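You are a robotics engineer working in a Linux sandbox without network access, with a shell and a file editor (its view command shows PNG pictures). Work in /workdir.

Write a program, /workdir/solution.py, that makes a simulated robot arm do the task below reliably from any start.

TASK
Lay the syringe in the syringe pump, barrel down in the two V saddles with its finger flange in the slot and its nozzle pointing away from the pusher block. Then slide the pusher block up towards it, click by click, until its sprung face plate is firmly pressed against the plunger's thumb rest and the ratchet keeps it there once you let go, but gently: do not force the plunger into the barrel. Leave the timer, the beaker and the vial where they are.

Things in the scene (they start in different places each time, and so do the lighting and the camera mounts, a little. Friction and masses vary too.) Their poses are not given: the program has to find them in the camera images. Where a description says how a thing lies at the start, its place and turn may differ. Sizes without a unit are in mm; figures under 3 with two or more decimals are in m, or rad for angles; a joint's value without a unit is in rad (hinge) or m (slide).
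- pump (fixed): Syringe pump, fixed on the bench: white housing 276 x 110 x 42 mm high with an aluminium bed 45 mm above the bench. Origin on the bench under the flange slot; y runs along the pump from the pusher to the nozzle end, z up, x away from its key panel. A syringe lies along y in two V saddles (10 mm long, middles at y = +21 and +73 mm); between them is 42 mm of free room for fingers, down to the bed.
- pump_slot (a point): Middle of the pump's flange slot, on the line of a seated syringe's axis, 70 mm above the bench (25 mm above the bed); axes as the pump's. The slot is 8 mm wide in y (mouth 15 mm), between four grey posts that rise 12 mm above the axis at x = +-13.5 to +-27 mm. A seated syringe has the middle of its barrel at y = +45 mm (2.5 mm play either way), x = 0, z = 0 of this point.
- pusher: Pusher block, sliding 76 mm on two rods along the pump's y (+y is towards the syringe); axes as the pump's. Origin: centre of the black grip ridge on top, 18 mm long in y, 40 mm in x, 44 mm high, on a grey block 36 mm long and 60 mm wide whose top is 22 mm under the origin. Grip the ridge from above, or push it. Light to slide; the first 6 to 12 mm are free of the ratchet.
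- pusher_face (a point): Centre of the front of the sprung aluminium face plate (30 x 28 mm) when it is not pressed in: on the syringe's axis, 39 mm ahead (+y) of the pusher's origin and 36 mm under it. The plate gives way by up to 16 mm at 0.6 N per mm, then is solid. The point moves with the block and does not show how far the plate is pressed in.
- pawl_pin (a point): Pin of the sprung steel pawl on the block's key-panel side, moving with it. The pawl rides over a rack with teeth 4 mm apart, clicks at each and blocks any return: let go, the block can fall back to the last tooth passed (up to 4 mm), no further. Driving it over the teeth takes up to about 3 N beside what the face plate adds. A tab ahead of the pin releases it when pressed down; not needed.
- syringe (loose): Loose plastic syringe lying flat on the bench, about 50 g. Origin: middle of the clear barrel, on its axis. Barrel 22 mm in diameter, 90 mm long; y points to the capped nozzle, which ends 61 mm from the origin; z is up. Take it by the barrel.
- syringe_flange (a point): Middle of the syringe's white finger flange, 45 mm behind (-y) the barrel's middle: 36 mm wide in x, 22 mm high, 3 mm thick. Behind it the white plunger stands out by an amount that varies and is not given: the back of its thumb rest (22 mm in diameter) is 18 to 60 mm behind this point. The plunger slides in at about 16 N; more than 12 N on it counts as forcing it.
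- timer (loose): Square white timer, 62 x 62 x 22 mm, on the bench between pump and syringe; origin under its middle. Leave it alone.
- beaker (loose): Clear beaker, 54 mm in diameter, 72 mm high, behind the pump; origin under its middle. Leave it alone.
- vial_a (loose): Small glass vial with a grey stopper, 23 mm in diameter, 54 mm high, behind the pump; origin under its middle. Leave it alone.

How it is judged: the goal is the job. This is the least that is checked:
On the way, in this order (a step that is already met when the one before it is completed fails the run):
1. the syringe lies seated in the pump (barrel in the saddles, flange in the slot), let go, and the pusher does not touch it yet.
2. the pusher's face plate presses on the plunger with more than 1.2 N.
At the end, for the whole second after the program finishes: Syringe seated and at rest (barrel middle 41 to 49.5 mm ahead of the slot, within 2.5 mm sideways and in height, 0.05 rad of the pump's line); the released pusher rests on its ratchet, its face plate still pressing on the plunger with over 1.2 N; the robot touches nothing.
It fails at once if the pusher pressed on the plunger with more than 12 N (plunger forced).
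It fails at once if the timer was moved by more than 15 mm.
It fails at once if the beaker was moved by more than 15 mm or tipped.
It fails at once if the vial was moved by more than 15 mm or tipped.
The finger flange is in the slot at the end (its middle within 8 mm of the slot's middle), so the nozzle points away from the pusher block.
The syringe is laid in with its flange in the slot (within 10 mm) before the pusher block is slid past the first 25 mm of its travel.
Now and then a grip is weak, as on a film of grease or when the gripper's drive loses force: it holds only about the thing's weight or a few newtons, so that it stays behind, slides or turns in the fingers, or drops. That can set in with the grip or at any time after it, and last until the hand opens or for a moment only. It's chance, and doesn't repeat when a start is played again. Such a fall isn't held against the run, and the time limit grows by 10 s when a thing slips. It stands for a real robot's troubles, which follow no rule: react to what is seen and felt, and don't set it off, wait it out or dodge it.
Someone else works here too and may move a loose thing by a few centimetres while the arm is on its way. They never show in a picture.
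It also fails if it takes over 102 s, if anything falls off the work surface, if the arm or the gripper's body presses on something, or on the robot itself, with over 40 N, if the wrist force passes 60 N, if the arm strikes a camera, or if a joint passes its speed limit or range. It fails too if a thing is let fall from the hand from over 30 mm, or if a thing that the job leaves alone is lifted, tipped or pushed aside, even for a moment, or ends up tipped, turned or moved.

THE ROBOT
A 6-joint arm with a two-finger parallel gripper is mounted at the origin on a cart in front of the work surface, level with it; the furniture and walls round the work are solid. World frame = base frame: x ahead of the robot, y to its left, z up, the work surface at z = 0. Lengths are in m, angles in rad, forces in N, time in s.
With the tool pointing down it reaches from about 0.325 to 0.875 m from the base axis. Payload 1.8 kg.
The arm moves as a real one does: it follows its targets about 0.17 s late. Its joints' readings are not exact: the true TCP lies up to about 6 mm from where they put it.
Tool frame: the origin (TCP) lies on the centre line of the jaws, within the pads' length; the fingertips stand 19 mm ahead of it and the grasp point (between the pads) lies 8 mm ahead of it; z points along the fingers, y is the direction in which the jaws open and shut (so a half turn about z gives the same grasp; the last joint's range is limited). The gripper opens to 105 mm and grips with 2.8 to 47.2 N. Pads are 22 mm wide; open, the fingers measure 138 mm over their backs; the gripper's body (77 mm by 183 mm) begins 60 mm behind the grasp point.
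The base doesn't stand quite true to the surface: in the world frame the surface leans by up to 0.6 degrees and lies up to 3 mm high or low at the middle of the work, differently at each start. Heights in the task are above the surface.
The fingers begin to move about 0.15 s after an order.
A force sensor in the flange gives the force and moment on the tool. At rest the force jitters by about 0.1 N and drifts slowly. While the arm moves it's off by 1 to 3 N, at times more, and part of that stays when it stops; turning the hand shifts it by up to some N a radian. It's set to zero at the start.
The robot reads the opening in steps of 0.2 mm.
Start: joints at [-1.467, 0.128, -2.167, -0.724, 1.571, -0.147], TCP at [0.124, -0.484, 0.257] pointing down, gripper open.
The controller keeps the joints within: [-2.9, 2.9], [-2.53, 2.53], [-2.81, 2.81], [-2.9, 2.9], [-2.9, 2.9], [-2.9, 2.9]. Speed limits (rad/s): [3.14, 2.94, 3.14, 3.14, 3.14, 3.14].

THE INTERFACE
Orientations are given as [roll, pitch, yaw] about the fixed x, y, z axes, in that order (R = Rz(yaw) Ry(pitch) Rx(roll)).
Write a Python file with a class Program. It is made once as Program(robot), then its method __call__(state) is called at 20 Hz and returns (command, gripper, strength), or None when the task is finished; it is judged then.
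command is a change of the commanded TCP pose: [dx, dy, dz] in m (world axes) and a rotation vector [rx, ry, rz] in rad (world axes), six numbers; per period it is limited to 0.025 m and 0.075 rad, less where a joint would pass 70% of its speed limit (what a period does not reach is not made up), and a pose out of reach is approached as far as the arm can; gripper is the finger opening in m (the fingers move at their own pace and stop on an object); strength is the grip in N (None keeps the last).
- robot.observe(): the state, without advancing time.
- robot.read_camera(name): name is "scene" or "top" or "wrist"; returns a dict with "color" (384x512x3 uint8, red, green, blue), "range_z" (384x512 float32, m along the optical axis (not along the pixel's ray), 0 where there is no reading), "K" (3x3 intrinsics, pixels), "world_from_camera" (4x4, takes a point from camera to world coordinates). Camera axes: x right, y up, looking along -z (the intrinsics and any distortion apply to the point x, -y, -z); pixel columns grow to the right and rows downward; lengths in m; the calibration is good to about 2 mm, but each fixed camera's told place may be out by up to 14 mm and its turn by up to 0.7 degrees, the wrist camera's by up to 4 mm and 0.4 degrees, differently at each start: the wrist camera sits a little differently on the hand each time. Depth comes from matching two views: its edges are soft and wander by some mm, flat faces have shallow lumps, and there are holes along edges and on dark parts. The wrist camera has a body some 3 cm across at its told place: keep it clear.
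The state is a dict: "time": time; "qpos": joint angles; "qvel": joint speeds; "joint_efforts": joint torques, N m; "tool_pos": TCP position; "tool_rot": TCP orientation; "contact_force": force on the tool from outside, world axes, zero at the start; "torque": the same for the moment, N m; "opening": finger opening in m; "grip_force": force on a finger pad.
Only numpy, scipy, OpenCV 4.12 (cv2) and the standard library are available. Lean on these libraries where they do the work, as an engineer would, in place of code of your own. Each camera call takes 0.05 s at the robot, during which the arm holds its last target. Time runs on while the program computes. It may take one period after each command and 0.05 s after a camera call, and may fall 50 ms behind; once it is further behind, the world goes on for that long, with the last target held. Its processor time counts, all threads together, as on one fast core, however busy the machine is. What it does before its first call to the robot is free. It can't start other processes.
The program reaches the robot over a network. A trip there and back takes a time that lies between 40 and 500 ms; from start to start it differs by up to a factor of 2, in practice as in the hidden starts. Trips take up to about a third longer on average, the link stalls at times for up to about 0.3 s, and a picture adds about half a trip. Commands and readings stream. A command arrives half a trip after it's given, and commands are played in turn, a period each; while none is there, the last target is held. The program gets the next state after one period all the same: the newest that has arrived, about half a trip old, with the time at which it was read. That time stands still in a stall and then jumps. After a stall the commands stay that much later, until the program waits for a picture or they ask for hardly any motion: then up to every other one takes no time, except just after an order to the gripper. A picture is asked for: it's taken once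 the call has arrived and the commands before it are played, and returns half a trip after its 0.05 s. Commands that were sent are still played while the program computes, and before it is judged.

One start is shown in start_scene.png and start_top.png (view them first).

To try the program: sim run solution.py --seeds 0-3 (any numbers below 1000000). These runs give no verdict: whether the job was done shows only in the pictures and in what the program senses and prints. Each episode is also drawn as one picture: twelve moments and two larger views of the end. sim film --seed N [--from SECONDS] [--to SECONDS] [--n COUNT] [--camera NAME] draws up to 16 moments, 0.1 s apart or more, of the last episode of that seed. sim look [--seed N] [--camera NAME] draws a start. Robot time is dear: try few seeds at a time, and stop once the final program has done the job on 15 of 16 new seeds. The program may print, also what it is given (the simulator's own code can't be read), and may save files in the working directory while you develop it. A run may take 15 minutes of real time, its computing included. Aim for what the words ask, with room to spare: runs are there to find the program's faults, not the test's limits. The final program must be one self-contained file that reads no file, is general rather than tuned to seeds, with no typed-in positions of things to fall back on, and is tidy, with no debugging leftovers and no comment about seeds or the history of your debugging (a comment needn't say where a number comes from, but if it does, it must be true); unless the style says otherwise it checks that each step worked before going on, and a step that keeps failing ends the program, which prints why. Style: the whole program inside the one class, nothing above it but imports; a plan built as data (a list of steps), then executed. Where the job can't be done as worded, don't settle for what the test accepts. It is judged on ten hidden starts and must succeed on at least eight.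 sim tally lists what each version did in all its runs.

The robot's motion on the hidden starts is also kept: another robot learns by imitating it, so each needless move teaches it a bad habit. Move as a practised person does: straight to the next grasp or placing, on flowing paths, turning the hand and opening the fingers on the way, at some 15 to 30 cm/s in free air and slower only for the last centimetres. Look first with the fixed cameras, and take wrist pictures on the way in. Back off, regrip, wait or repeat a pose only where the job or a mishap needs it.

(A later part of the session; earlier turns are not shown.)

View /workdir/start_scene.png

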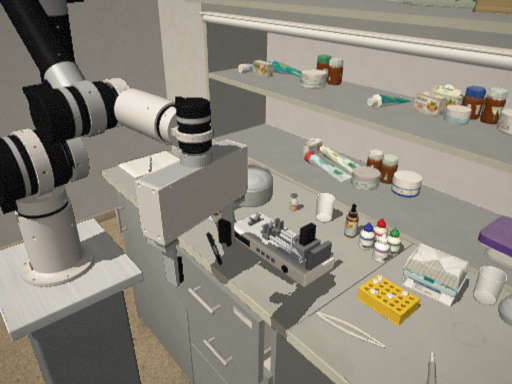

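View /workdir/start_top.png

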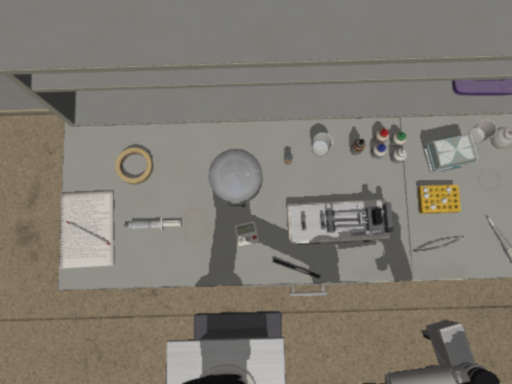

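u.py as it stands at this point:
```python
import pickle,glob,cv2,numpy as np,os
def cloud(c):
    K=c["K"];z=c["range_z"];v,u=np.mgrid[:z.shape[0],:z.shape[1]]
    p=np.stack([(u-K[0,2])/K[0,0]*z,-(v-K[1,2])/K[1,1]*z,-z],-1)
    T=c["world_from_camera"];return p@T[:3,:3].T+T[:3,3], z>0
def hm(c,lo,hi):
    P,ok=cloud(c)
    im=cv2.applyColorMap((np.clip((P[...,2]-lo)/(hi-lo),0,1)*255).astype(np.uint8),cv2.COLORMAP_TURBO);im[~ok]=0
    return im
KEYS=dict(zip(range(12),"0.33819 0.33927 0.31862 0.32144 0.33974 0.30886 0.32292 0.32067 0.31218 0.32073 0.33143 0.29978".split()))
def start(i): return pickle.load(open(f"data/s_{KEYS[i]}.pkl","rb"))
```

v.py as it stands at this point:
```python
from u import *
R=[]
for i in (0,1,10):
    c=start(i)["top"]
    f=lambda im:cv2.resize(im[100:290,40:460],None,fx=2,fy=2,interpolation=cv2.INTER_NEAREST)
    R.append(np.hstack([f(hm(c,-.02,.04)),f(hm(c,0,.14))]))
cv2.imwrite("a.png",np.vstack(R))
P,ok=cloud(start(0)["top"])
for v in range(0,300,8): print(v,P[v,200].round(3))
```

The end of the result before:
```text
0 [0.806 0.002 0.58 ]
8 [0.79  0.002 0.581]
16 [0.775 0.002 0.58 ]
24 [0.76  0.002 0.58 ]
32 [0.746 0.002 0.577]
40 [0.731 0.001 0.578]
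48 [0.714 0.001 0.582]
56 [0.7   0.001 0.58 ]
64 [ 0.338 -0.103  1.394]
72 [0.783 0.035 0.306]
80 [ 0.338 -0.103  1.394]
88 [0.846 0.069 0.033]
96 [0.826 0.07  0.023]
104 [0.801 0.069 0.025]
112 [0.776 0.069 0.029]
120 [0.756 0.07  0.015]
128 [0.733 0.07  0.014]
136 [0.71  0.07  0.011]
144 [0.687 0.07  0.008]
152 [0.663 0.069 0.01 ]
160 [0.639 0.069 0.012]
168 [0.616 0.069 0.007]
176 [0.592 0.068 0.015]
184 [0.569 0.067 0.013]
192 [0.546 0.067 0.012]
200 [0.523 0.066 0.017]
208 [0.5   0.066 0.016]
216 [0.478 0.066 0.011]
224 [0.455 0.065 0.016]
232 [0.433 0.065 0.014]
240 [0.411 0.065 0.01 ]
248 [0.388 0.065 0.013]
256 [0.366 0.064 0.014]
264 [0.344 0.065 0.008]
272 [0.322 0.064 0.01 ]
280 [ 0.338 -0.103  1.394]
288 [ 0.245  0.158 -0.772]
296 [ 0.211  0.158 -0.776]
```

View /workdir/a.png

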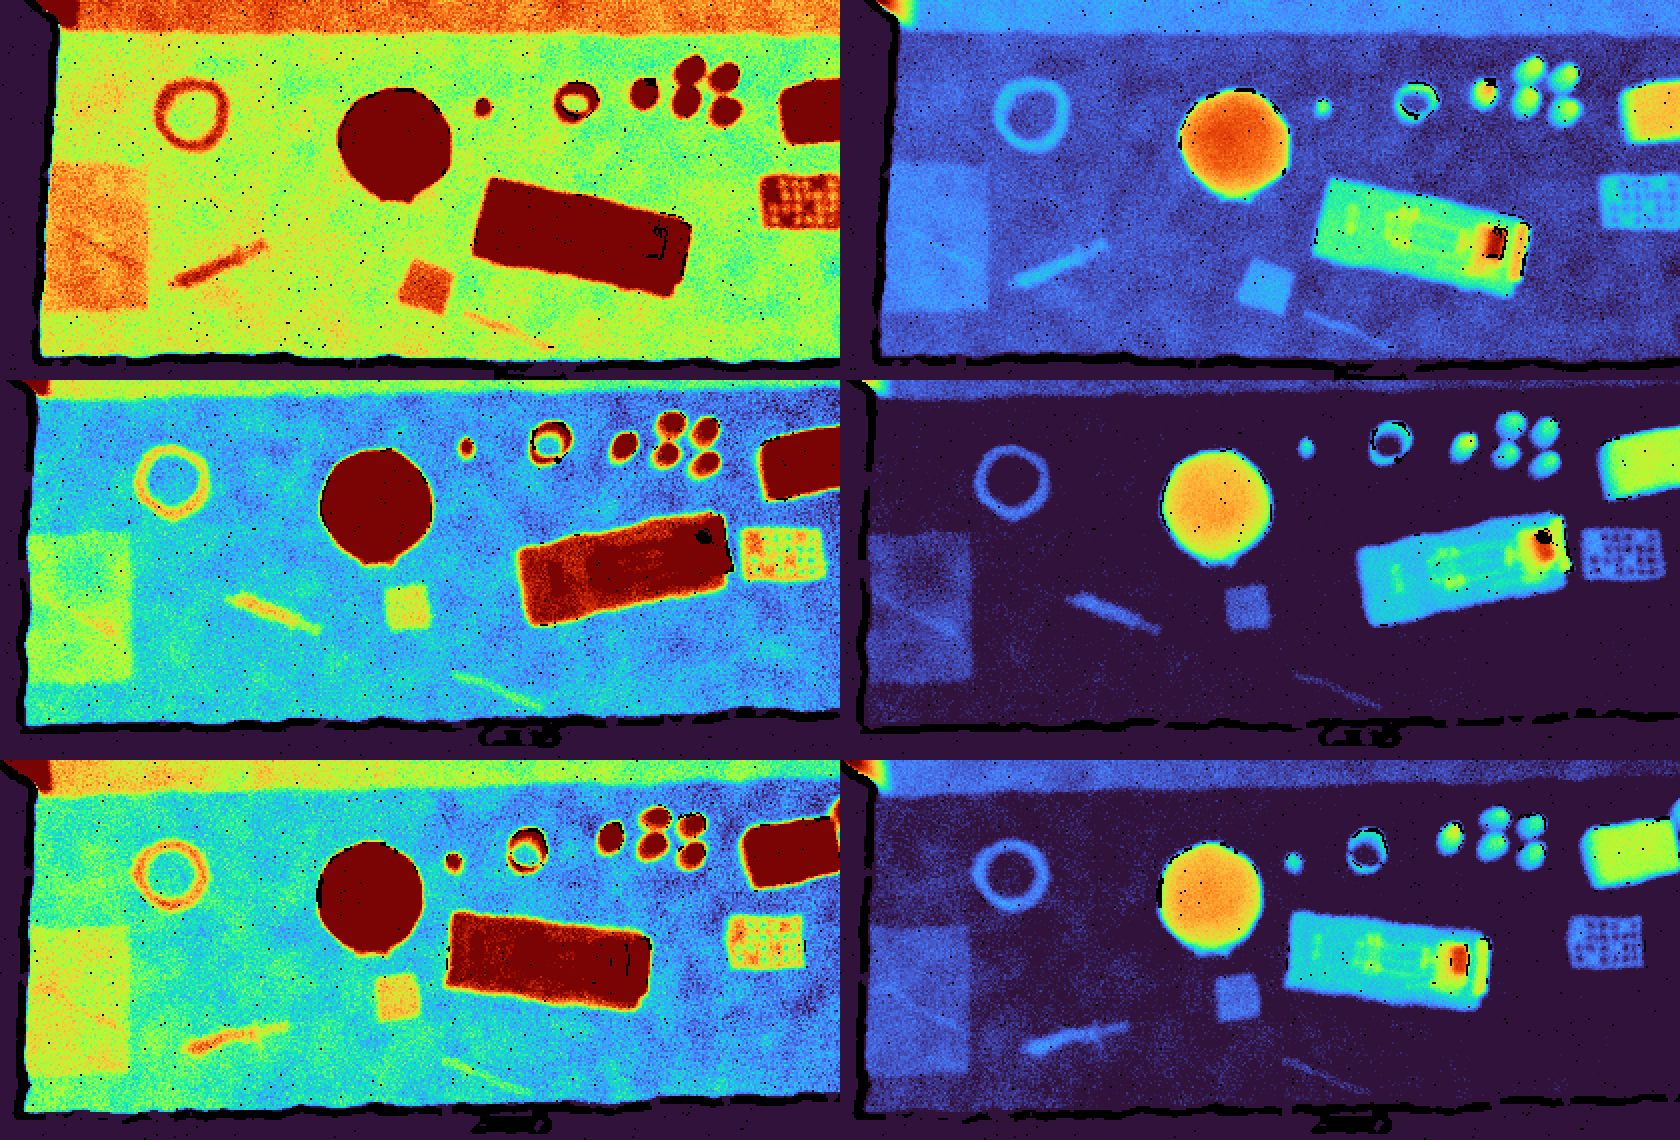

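```bash
cd /workdir; cat > coarse.py <<'E'
from u import *
from scipy import ndimage as ni
def level(P,ok):
    q=P[ok&(abs(P[...,2])<.04)][::7]
    A=np.c_[q[:,:2],np.ones(len(q))]
    c=np.array([0,0,np.median(q[:,2])])
    for t in (.012,.008,.006,.005,.005):
        m=abs(q[:,2]-A@c)<t
        c=np.linalg.lstsq(A[m],q[m,2],rcond=None)[0]
    return c
def blobs(c):
    P,ok=cloud(c);pl=level(P,ok)
    h=np.where(ok,P[...,2]-P[...,:2]@pl[:2]-pl[2],0)
    w=ni.gaussian_filter(ok*1.,.8);hs=ni.gaussian_filter(h,.8)/np.maximum(w,1e-3)
    L,n=ni.label(hs>.008)
    out=[]
    for i in range(1,n+1):
        m=(L==i)&ok
        if m.sum()<40: continue
        (x,y),(a,b),t=cv2.minAreaRect(P[m][:,:2].astype(np.float32))
        if a<b:a,b,t=b,a,t+90
        out.append((x,y,a,b,t%180,np.median(hs[m]),np.percentile(hs[m],90),hs[m].max(),m.sum()))
    return np.array(out),pl
if __name__=="__main__":
  np.set_printoptions(precision=3,suppress=True,linewidth=150)
  for i in range(12):
    o,pl=blobs(start(i)["top"]);print(i,pl)
    print(o if i==0 else o[(o[:,2]>.09)&(o[:,2]<.4)&(abs(o[:,1]+.05)<.33)])
E
python3 coarse.py
```

```text
0 [-0.003  0.007  0.013]
[[    0.776    -0.182     1.296     0.172    89.588     0.568     0.569     0.572 54981.   ]
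 [    0.667    -0.704     0.269     0.113   111.519     0.058     0.084     0.088  2407.   ]
 [    0.678    -0.484     0.107     0.104   176.727     0.037     0.06      0.069   928.   ]
 [    0.647     0.252     0.11      0.106    78.772     0.017     0.022     0.024   689.   ]
 [    0.673    -0.394     0.051     0.047   152.241     0.039     0.076     0.088   209.   ]
 [    0.661    -0.296     0.067     0.062    90.282     0.025     0.046     0.054   315.   ]
 [    0.605    -0.037     0.167     0.158    41.838     0.092     0.102     0.108  2537.   ]
 [    0.654    -0.163     0.033     0.027   154.732     0.024     0.047     0.051    90.   ]
 [    0.472     0.376     0.207     0.138     0.95      0.01      0.012     0.016  2517.   ]
 [    0.553     0.348     0.031     0.018     2.991     0.009     0.01      0.01     55.   ]
 [    0.519    -0.61      0.125     0.083    89.602     0.024     0.032     0.038  1218.   ]
 [    0.469    -0.301     0.302     0.126    78.446     0.046     0.07      0.124  4392.   ]
 [    0.432     0.206     0.144     0.029   116.659     0.014     0.021     0.024   381.   ]
 [    0.397    -0.771     0.139     0.027    26.67      0.014     0.021     0.025   296.   ]
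 [    0.401    -0.082     0.069     0.065    71.146     0.018     0.02      0.023   546.   ]
 [    0.349    -0.172     0.062     0.01     71.773     0.009     0.011     0.012    61.   ]
 [    0.152    -0.497     0.341     0.122    79.483     0.414     0.479     0.499  2645.   ]
 [    0.105     0.03      0.205     0.146    90.445     0.305     0.646     0.662   740.   ]]
1 [-0.01   0.009  0.   ]
[[   0.627    0.269    0.112    0.104   59.399    0.018    0.023    0.025  667.   ]
 [   0.589   -0.019    0.168    0.164   39.384    0.091    0.103    0.107 2678.   ]
 [   0.494   -0.371    0.312    0.126  100.657    0.046    0.074    0.13  4416.   ]
 [   0.438    0.126    0.137    0.025   65.859    0.015    0.021    0.025  348.   ]
 [   0.079    0.041    0.206    0.176   87.129    0.354    0.66     0.685 1290.   ]]
2 [0.005 0.01  0.006]
[[   0.648    0.255    0.114    0.107   35.717    0.019    0.024    0.028  700.   ]
 [   0.608   -0.036    0.171    0.166   55.763    0.092    0.102    0.107 2530.   ]
 [   0.547   -0.359    0.304    0.131   80.112    0.046    0.072    0.127 4307.   ]
 [   0.435    0.195    0.155    0.034   74.335    0.015    0.021    0.025  386.   ]
 [   0.097    0.035    0.226    0.17    87.477    0.647    0.711    0.719 1541.   ]]
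3 [ 0.006 -0.006 -0.003]
[[   0.6     -0.051    0.171    0.167   43.906    0.091    0.104    0.109 2651.   ]
 [   0.637    0.241    0.109    0.106  116.266    0.018    0.023    0.027  647.   ]
 [   0.462   -0.347    0.307    0.125   92.65     0.047    0.074    0.129 4411.   ]
 [   0.48     0.204    0.135    0.031   72.339    0.017    0.022    0.026  385.   ]
 [   0.086    0.015    0.232    0.172   88.829    0.637    0.71     0.723 1589.   ]]
4 [-0.009 -0.    -0.005]
[[   0.589   -0.035    0.172    0.164   42.145    0.093    0.103    0.108 2679.   ]
 [   0.629    0.255    0.109    0.103   83.07     0.018    0.022    0.025  651.   ]
 [   0.48    -0.342    0.307    0.129   80.403    0.046    0.073    0.129 4512.   ]
 [   0.439    0.103    0.124    0.027   73.82     0.017    0.023    0.026  347.   ]
 [   0.322   -0.197    0.134    0.013   67.92     0.01     0.011    0.013  137.   ]
 [   0.075    0.033    0.152    0.087   87.806    0.216    0.36     0.38   356.   ]]
5 [-0.002  0.009 -0.006]
[[   0.639    0.251    0.106    0.105   77.648    0.018    0.023    0.028  642.   ]
 [   0.597   -0.036    0.176    0.158  178.364    0.093    0.104    0.108 2520.   ]
 [   0.5     -0.366    0.308    0.133   86.164    0.046    0.073    0.128 4282.   ]
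 [   0.468    0.023    0.16     0.025   58.888    0.014    0.019    0.022  330.   ]
 [   0.096    0.03     0.229    0.161   86.114    0.663    0.709    0.717 1302.   ]]
6 [-0.005 -0.005  0.013]
[[   0.636    0.249    0.112    0.101   23.952    0.018    0.024    0.026  634.   ]
 [   0.594   -0.041    0.178    0.156    1.543    0.092    0.102    0.106 2507.   ]
 [   0.496   -0.344    0.307    0.129   86.786    0.045    0.075    0.13  4402.   ]
 [   0.456    0.197    0.132    0.023   83.116    0.014    0.018    0.02   279.   ]
 [   0.089    0.027    0.213    0.176   84.839    0.646    0.704    0.71  1335.   ]]
7 [ 0.014  0.009 -0.003]
[[   0.639    0.251    0.109    0.105   67.708    0.018    0.023    0.027  720.   ]
 [   0.602   -0.038    0.168    0.167  141.268    0.093    0.103    0.107 2704.   ]
 [   0.442   -0.317    0.304    0.125   84.711    0.046    0.074    0.127 4513.   ]
 [   0.443    0.208    0.13     0.029   92.644    0.016    0.021    0.024  382.   ]
 [   0.09     0.016    0.209    0.16    87.899    0.317    0.675    0.694 1110.   ]]
8 [-0.005 -0.001  0.007]
[[   0.643    0.243    0.113    0.108  164.919    0.019    0.025    0.03   771.   ]
 [   0.6     -0.048    0.171    0.166   39.583    0.091    0.102    0.107 2630.   ]
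 [   0.528   -0.356    0.31     0.125   95.759    0.046    0.075    0.127 4304.   ]
 [   0.44     0.166    0.16     0.028   86.856    0.015    0.02     0.023  417.   ]
 [   0.096    0.017    0.204    0.151   88.176    0.607    0.692    0.706  959.   ]]
9 [-0.006 -0.005  0.001]
[[   0.656    0.257    0.11     0.103   90.185    0.017    0.022    0.026  615.   ]
 [   0.608   -0.032    0.169    0.166  179.62     0.092    0.104    0.108 2551.   ]
 [   0.535    0.218    0.17     0.027  121.29     0.014    0.019    0.022  345.   ]
 [   0.499   -0.262    0.304    0.129   95.583    0.046    0.071    0.128 4271.   ]
 [   0.1      0.037    0.215    0.163   89.793    0.679    0.713    0.717 1299.   ]]
10 [-0.008  0.014  0.003]
[[   0.638    0.253    0.113    0.102   43.485    0.017    0.022    0.027  664.   ]
 [   0.599   -0.035    0.168    0.164   43.382    0.092    0.102    0.105 2445.   ]
 [   0.496   -0.288    0.301    0.129   81.461    0.045    0.073    0.129 4240.   ]
 [   0.4      0.163    0.151    0.031  101.998    0.014    0.021    0.025  363.   ]
 [   0.088    0.036    0.224    0.17    87.902    0.622    0.692    0.706 1188.   ]]
11 [-0.004 -0.004 -0.004]
[[   0.62     0.248    0.109    0.104   52.504    0.019    0.023    0.026  651.   ]
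 [   0.581   -0.038    0.167    0.164  136.976    0.092    0.103    0.107 2644.   ]
 [   0.505    0.149    0.12     0.023   48.02     0.015    0.02     0.021  281.   ]
 [   0.394   -0.349    0.306    0.126   79.149    0.046    0.073    0.127 4608.   ]
 [   0.32    -0.207    0.112    0.015   70.077    0.01     0.012    0.013  135.   ]
 [   0.088    0.024    0.202    0.135   90.209    0.035    0.65     0.669  554.   ]]
```

```bash
cd /workdir; (cat <<'E'
import numpy as np, pickle, cv2
from scipy import ndimage as ni
from scipy.spatial.transform import Rotation as R
E
sed -n '/^def cloud/,/^def hm/p' u.py | head -n -1; sed -n '/^def level/,/^if __name/p' coarse.py | head -n -1
cat <<'E'
class Program:
    def __init__(s, robot):
        s.r=robot; s.g=s.run(); s.w=.105; s.log=[]; s.pics=[]
    def __call__(s, st):
        s.st=st; 
        c=next(s.g,None); s.log.append((st,s.p.copy(),s.w))
        if c is None: pickle.dump((s.pics,s.log),open(f"data/e_{s.key}.pkl","wb"))
        return c
    def move(s,p,yaw,v=.2,wait=0):
        p=np.array(p);T=max(.6,np.linalg.norm(p-s.p)/v*1.5);n=int(T*20)
        R1=R.from_euler("xyz",[np.pi,0,yaw]);rv=(R1*s.R.inv()).as_rotvec();d=p-s.p
        t=np.linspace(0,1,n+1);e=np.diff(3*t*t-2*t**3)
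        for k in e:
            s.p=s.p+d*k; yield np.r_[d*k,rv*k],s.w,20
        s.R=R1
        yield from s.wait(wait)
    def wait(s,n):
        for i in range(n): yield np.zeros(6),s.w,20
    def pic(s,n):
        c=s.r.read_camera("wrist");c["st"]=s.r.observe();c["n"]=n;c["cmd"]=s.p.copy();s.pics.append(c)
        print(n,c["st"]["time"],(c["st"]["tool_pos"]-s.p).round(4),c["st"]["opening"],c["st"]["contact_force"].round(2))
    def run(s):
        s.p=s.st["tool_pos"].copy();s.R=R.from_euler("xyz",s.st["tool_rot"])
        c=s.r.read_camera("top");s.key="%.5f"%c["world_from_camera"][0,3]
        o,pl=blobs(c)
        pu=o[(abs(o[:,2]-.3)<.04)&(abs(o[:,5]-.046)<.005)][0]
        sy=o[(abs(o[:,2]-.15)<.04)&(abs(o[:,3]-.03)<.01)&(o[:,1]>-.2)][0]
        py,syaw=np.radians(pu[4]),np.radians(sy[4])
        u=np.array([np.cos(py),np.sin(py)]);seat=pu[:2]+u*.08
        us=np.array([np.cos(syaw),np.sin(syaw)]);g=sy[:2]+us*(sy[2]/2-.055)
        s.pic("start")
        s.w=.06
        yield from s.move([*seat,.2],py-np.pi); s.pic("pump_moving"); yield from s.wait(4); s.pic("pump")
        yield from s.move([*seat,.13],py-np.pi,wait=8); s.pic("pump_low")
        yield from s.move([*seat,.2],py-np.pi)
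        yield from s.move([*g,.12],syaw-np.pi); s.pic("syr_moving"); yield from s.wait(4); s.pic("syr")
        yield from s.move([*g,.065],syaw-np.pi,wait=8); s.pic("syr_low")
        yield from s.move([*g,.027],syaw-np.pi,wait=6); s.w=0; yield from s.wait(20); s.pic("grip")
        yield from s.move([*g,.15],syaw-np.pi)
        yield from s.move([*seat,.13],py-np.pi,wait=8); s.pic("held")
        s.w=0
E
) > ex.py; sim run ex.py --seeds 0-2; cat > v.py <<'E'
from u import *
import sys
pics,log=pickle.load(open(f"data/e_{KEYS[int(sys.argv[1])]}.pkl","rb"))
p={c["n"]:c for c in pics}
R=[]
for n,lo,hi in(("pump",0,.13),("pump_low",.03,.13),("syr",-.01,.04),("syr_low",-.01,.04),("grip",-.01,.06),("held",.03,.16)):
    R.append(np.vstack([p[n]["color"][...,::-1],hm(p[n],lo,hi)]))
cv2.imwrite("a.png",np.vstack([np.hstack(R[:3]),np.hstack(R[3:])]))
E
python3 v.py 0
```

View /workdir/a.png

```text
seed 0: ran (20.87 s)
  peaks (forces smoothed over 0.04 s; joint_speed as a share of its limit): {'wrist_N': 2.82, 'joint_speed': 0.25}
  printed:
    start 0.55 [ 0.  0. -0.] 0.105324 [-0.08 -0.28 -0.11]
    pump_moving 4.2333 [-0.0008 -0.0008  0.0011] 0.060099 [ 3.33 -1.53 -0.12]
    pump 4.775 [ 0.0003 -0.0008  0.0013] 0.060099 [ 2.77 -1.59 -0.2 ]
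    pump_low 6.0833 [ 0.0005 -0.0007  0.0012] 0.060099 [ 3.33 -1.   -0.18]
    syr_moving 10.4167 [-0.     -0.0015  0.001 ] 0.060099 [-1.91  0.24  0.35]
    syr 10.975 [ 0.0001 -0.0005  0.0011] 0.060099 [-1.69 -0.21  0.08]
    syr_low 12.3 [ 0.0006 -0.0003  0.0011] 0.060099 [-1.87  0.55 -0.21]
    grip 14.525 [-0.0001 -0.0006  0.0008] 0.021909 [-2.12  0.21  0.24]
    held 19.5 [ 0.0001 -0.0004  0.001 ] 0.000402 [ 2.9  -0.88 -0.04]
seed 1: ran (20.26 s)
  peaks (forces smoothed over 0.04 s; joint_speed as a share of its limit): {'wrist_N': 1.49, 'joint_speed': 0.27}
  printed:
    start 0.4833 [-0.  0.  0.] 0.105324 [ 0.05 -0.2  -0.07]
    pump_moving 3.9 [-0.0001 -0.0014  0.0019] 0.060099 [-0.73  0.15  0.16]
    pump 4.4333 [ 0.0001 -0.0007  0.0013] 0.060099 [-0.4   0.02  0.03]
    pump_low 5.7333 [ 0.0004 -0.0008  0.0012] 0.060099 [-0.3  -0.08  0.37]
    syr_moving 9.95 [-0.0009 -0.0014  0.0011] 0.060099 [-3.54 -1.03 -0.24]
    syr 10.475 [ 0.     -0.0006  0.0009] 0.060099 [-3.21 -1.18 -0.08]
    syr_low 11.8 [ 0.0006 -0.0004  0.0012] 0.060099 [-3.1  -1.16 -0.04]
    grip 14.0667 [ 0.0002 -0.0005  0.0011] 0.02211 [-3.3  -0.7   1.04]
    held 18.8667 [ 0.0001 -0.0004  0.0011] 0.02211 [ 0.08 -0.16 -0.38]
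seed 2: ran (21.85 s)
  peaks (forces smoothed over 0.04 s; joint_speed as a share of its limit): {'wrist_N': 1.5, 'joint_speed': 0.24}; upsets: ['syringe was moved 19 mm at 9.6 s']
  printed:
    start 0.525 [-0.  0. -0.] 0.105324 [-0.23 -0.22  0.07]
    pump_moving 4.4083 [-0.0009 -0.0008  0.001 ] 0.060099 [-0.33 -0.79  0.37]
    pump 4.925 [ 0.0001 -0.0006  0.0013] 0.060099 [-0.42 -0.76  0.42]
    pump_low 6.2833 [ 0.0002 -0.0006  0.001 ] 0.060099 [-0.46 -0.64  0.07]
    syr_moving 11.075 [ 0.0001 -0.0014  0.001 ] 0.060099 [-0.3  -1.02  0.24]
    syr 11.5667 [ 0.0001 -0.0007  0.0011] 0.060099 [-0.82 -1.3  -0.07]
    syr_low 12.85 [ 0.0006 -0.0004  0.0012] 0.060099 [-0.81 -0.81  0.45]
    grip 15.0917 [-0.0001 -0.0005  0.0008] 0.02211 [-1.29 -0.96  0.71]
    held 20.4667 [ 0.0001 -0.0004  0.0011] 0.02211 [-0.72 -0.32 -1.03]
seed 0 drawn, picture: /workdir/pics/film_15_0.png
seed 1 drawn, picture: /workdir/pics/film_15_1.png
seed 2 drawn, picture: /workdir/pics/film_15_2.png
3 run
```

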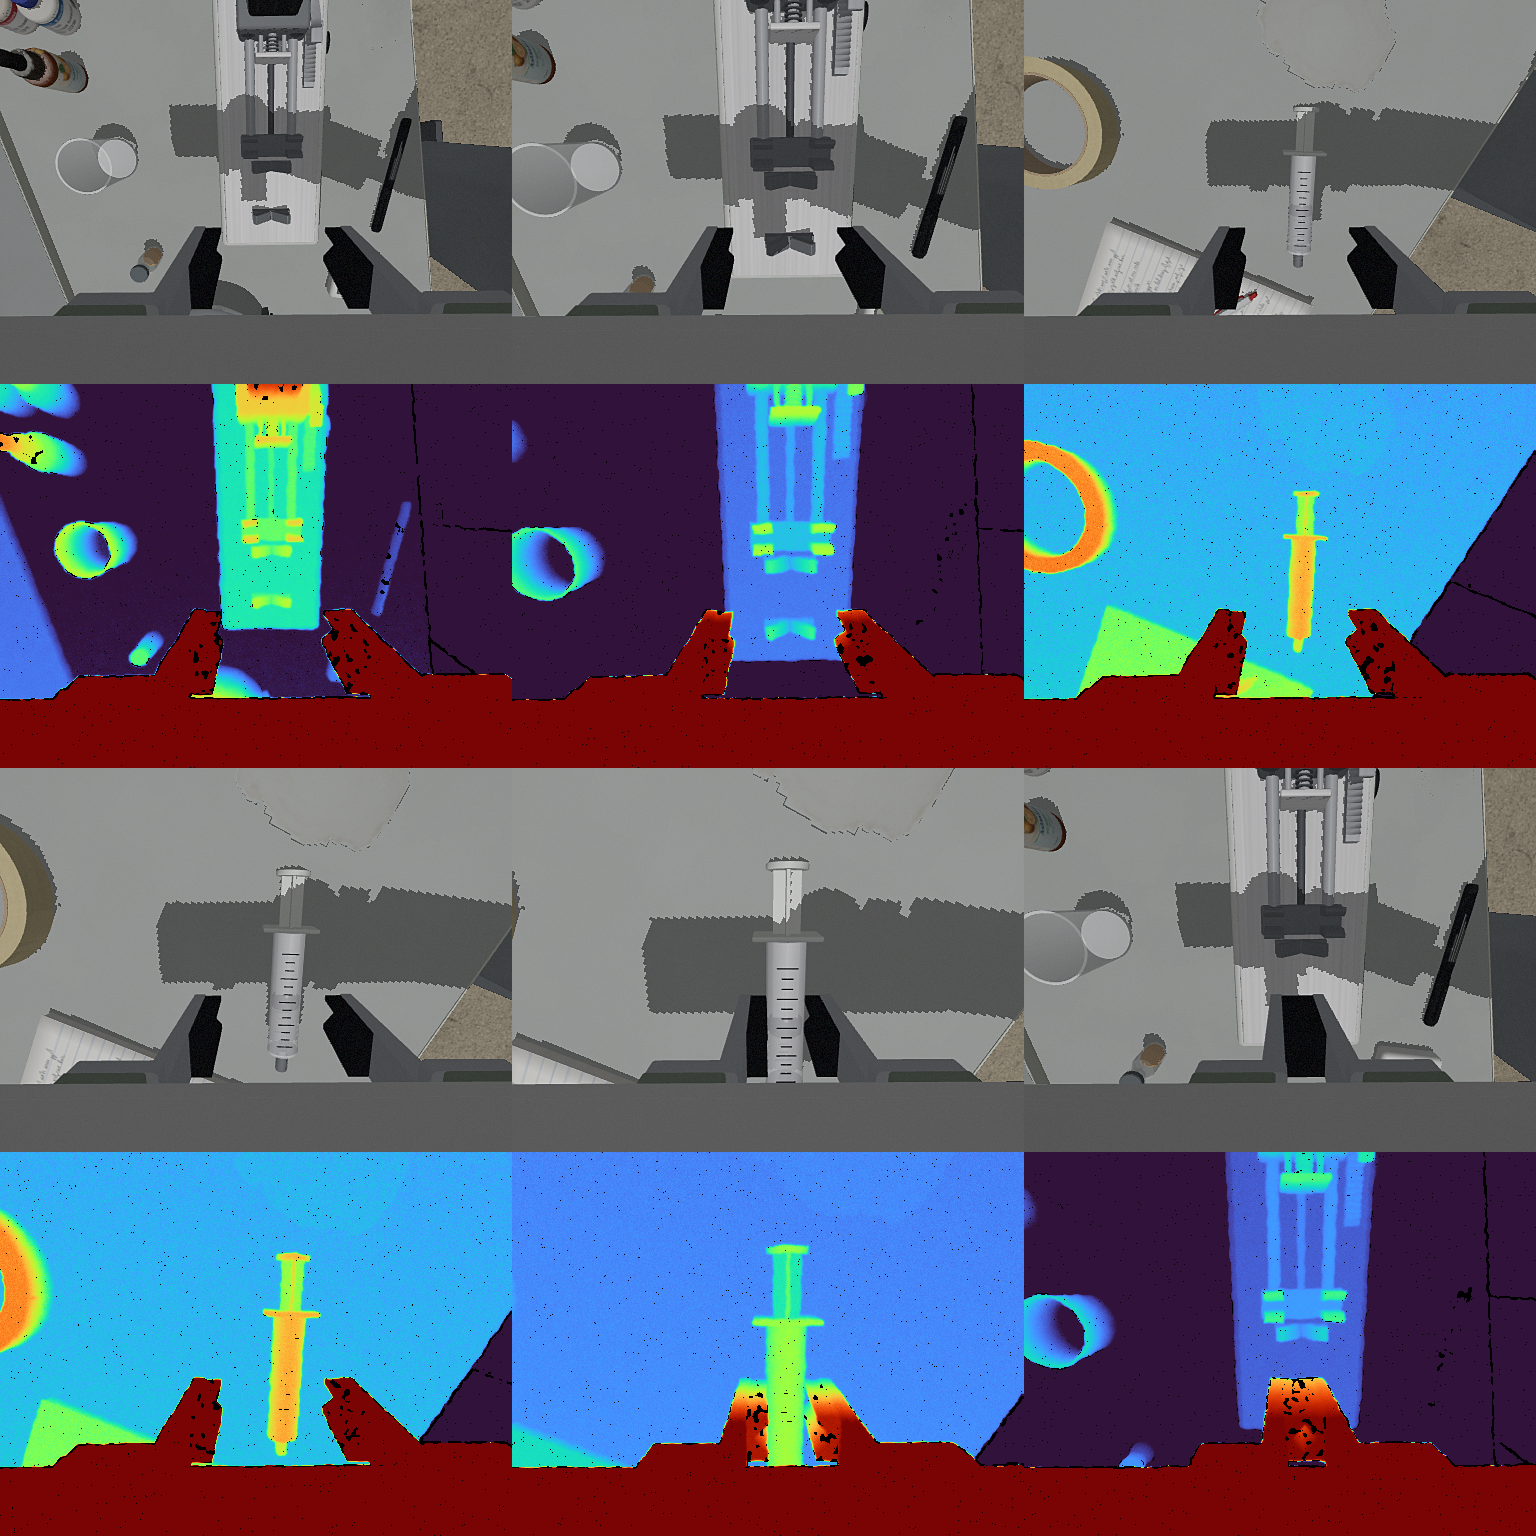

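```bash
cd /workdir; cat > v2.py <<'E'
from u import *
from coarse import level
from scipy.spatial.transform import Rotation as R
np.set_printoptions(precision=4,suppress=True,linewidth=150)
def scat(x,y,c,xr,yr,s=5):
    im=np.zeros((int((yr[1]-yr[0])*s),int((xr[1]-xr[0])*s),3),np.uint8)
    for g in range(xr[0],xr[1],10): cv2.line(im,(int((g-xr[0])*s),0),(int((g-xr[0])*s),9999),(60,60,60))
    for g in range(yr[0],yr[1],10): cv2.line(im,(0,int((yr[1]-g)*s)),(9999,int((yr[1]-g)*s)),(60,60,60))
    for a,b,k in zip(x,y,c): cv2.circle(im,(int((a-xr[0])*s),int((yr[1]-b)*s)),1,tuple(map(int,k)),-1)
    for g in range(xr[0],xr[1],10): cv2.putText(im,str(g),(int((g-xr[0])*s),12),0,.35,(255,255,255))
    for g in range(yr[0],yr[1],10): cv2.putText(im,str(g),(0,int((yr[1]-g)*s)),0,.35,(255,255,255))
    return im
def cm(v,lo,hi): return cv2.applyColorMap((np.clip((v-lo)/(hi-lo),0,1)*255).astype(np.uint8)[:,None],cv2.COLORMAP_TURBO)[:,0]
if __name__=="__main__":
  for i in range(3):
    pics,log=pickle.load(open(f"data/e_{KEYS[i]}.pkl","rb"))
    for c in pics:
        P,ok=cloud(c);st=c["st"];Rt=R.from_euler("xyz",st["tool_rot"]).as_matrix();T=c["world_from_camera"]
        pl=level(P,ok) if c["n"]!="start" else np.zeros(3)
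        print(i,c["n"],pl,round(pl@[*st["tool_pos"][:2],1],4),Rt.T@(T[:3,3]-st["tool_pos"]),R.from_matrix(Rt.T@T[:3,:3]).as_euler("xyz"))
  pics,log=pickle.load(open(f"data/e_{KEYS[1]}.pkl","rb"));p={c["n"]:c for c in pics}
  out=[]
  for n in("pump","held"):
    c=p[n];P,ok=cloud(c);st=c["st"];pl=level(P,ok)
    q=P[ok];q[:,2]-=q[:,:2]@pl[:2]+pl[2];q[:,:2]-=st["tool_pos"][:2];q=R.from_euler("z",-st["tool_rot"][2]-np.pi).apply(q)*1e3
    q=q[(abs(q[:,1])<70)&(q[:,0]>-230)&(q[:,0]<80)&(q[:,2]<160)]
    out+=[scat(q[:,0],q[:,1],cm(q[:,2],40,135),(-230,80),(-60,60)),scat(q[:,0],q[:,2],cm(abs(q[:,1]),0,50),(-230,80),(30,140))]
  cv2.imwrite("a.png",np.vstack(out[:2]));cv2.imwrite("b.png",np.vstack(out[2:]))
  cv2.imwrite("c.png",np.hstack([cv2.resize(p[n]["color"][:320,170:370,::-1],None,fx=3,fy=3,interpolation=cv2.INTER_CUBIC) for n in("pump","pump_low","held")]))
E
python3 v2.py
```

View /workdir/a.png

View /workdir/b.png

View /workdir/c.png

```text
0 start [0. 0. 0.] 0.0 [ 0.0661 -0.0111 -0.1349] [2.8944 0.0008 1.5699]
0 pump_moving [0.0011 0.0105 0.0016] -0.0003 [ 0.0679 -0.0091 -0.1351] [2.894  0.0012 1.567 ]
0 pump [0.001  0.0103 0.0015] -0.0003 [ 0.0662 -0.011  -0.1349] [2.8944 0.0006 1.57  ]
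0 pump_low [0.0011 0.0105 0.0015] -0.0003 [ 0.0662 -0.0114 -0.135 ] [2.8944 0.0005 1.5699]
0 syr_moving [-0.0019  0.0085  0.0014] 0.0025 [ 0.0685 -0.01   -0.1352] [2.8943 0.0009 1.5736]
0 syr [-0.0018  0.0083  0.0014] 0.0024 [ 0.0662 -0.0111 -0.1348] [2.8944 0.0008 1.5701]
0 syr_low [-0.0019  0.0082  0.0015] 0.0025 [ 0.0662 -0.0115 -0.135 ] [ 2.8945 -0.      1.5699]
0 grip [-0.0019  0.0081  0.0015] 0.0025 [ 0.0661 -0.0111 -0.1349] [2.8944 0.0007 1.5699]
0 held [0.0011 0.0105 0.0016] -0.0002 [ 0.0661 -0.0111 -0.1348] [2.8944 0.0008 1.5699]
1 start [0. 0. 0.] 0.0 [ 0.0661 -0.0111 -0.1348] [2.8944 0.0007 1.5699]
1 pump_moving [-0.0114  0.0061  0.006 ] -0.0013 [ 0.0669 -0.0082 -0.135 ] [2.8938 0.0012 1.5693]
1 pump [-0.0112  0.0059  0.0058] -0.0013 [ 0.0662 -0.0111 -0.1349] [2.8946 0.0005 1.5701]
1 pump_low [-0.0115  0.0058  0.0057] -0.0015 [ 0.0664 -0.0113 -0.135 ] [2.8944 0.0007 1.5699]
1 syr_moving [-0.0119  0.0014  0.0041] -0.001 [ 0.0689 -0.0121 -0.1361] [2.894  0.0001 1.5656]
1 syr [-0.0119  0.0013  0.0041] -0.001 [ 0.0662 -0.0111 -0.1349] [2.8943 0.0006 1.57  ]
1 syr_low [-0.0116  0.0014  0.0038] -0.0012 [ 0.0659 -0.0114 -0.135 ] [2.894  0.0001 1.5699]
1 grip [-0.0113  0.0016  0.0036] -0.0012 [ 0.0661 -0.0111 -0.1348] [2.8943 0.0007 1.5699]
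1 held [-0.0116  0.006   0.0058] -0.0015 [ 0.066  -0.0111 -0.1349] [2.8945 0.0006 1.57  ]
2 start [0. 0. 0.] 0.0 [ 0.0661 -0.0111 -0.1349] [2.8944 0.0007 1.5699]
2 pump_moving [-0.0054  0.0117  0.0002] -0.0062 [ 0.0674 -0.0092 -0.1352] [2.8943 0.0005 1.5677]
2 pump [-0.0055  0.0117  0.0002] -0.0062 [ 0.0662 -0.0111 -0.1348] [2.8944 0.0008 1.57  ]
2 pump_low [-0.0054  0.0123  0.0003] -0.0062 [ 0.0662 -0.0113 -0.135 ] [2.8944 0.0006 1.5699]
2 syr_moving [-0.0072  0.0073 -0.0006] -0.0022 [ 0.0682 -0.0122 -0.1352] [2.8945 0.0009 1.5694]
2 syr [-0.0072  0.0073 -0.0006] -0.0022 [ 0.0661 -0.0111 -0.1348] [2.8944 0.0008 1.57  ]
2 syr_low [-0.0071  0.0068 -0.0005] -0.0022 [ 0.066  -0.0113 -0.135 ] [2.8941 0.0003 1.5699]
2 grip [-0.0071  0.0062 -0.0004] -0.0022 [ 0.0661 -0.0111 -0.1348] [2.8944 0.0007 1.5699]
2 held [-0.0054  0.0124  0.0003] -0.0061 [ 0.0661 -0.0111 -0.1348] [2.8943 0.0008 1.57  ]
```

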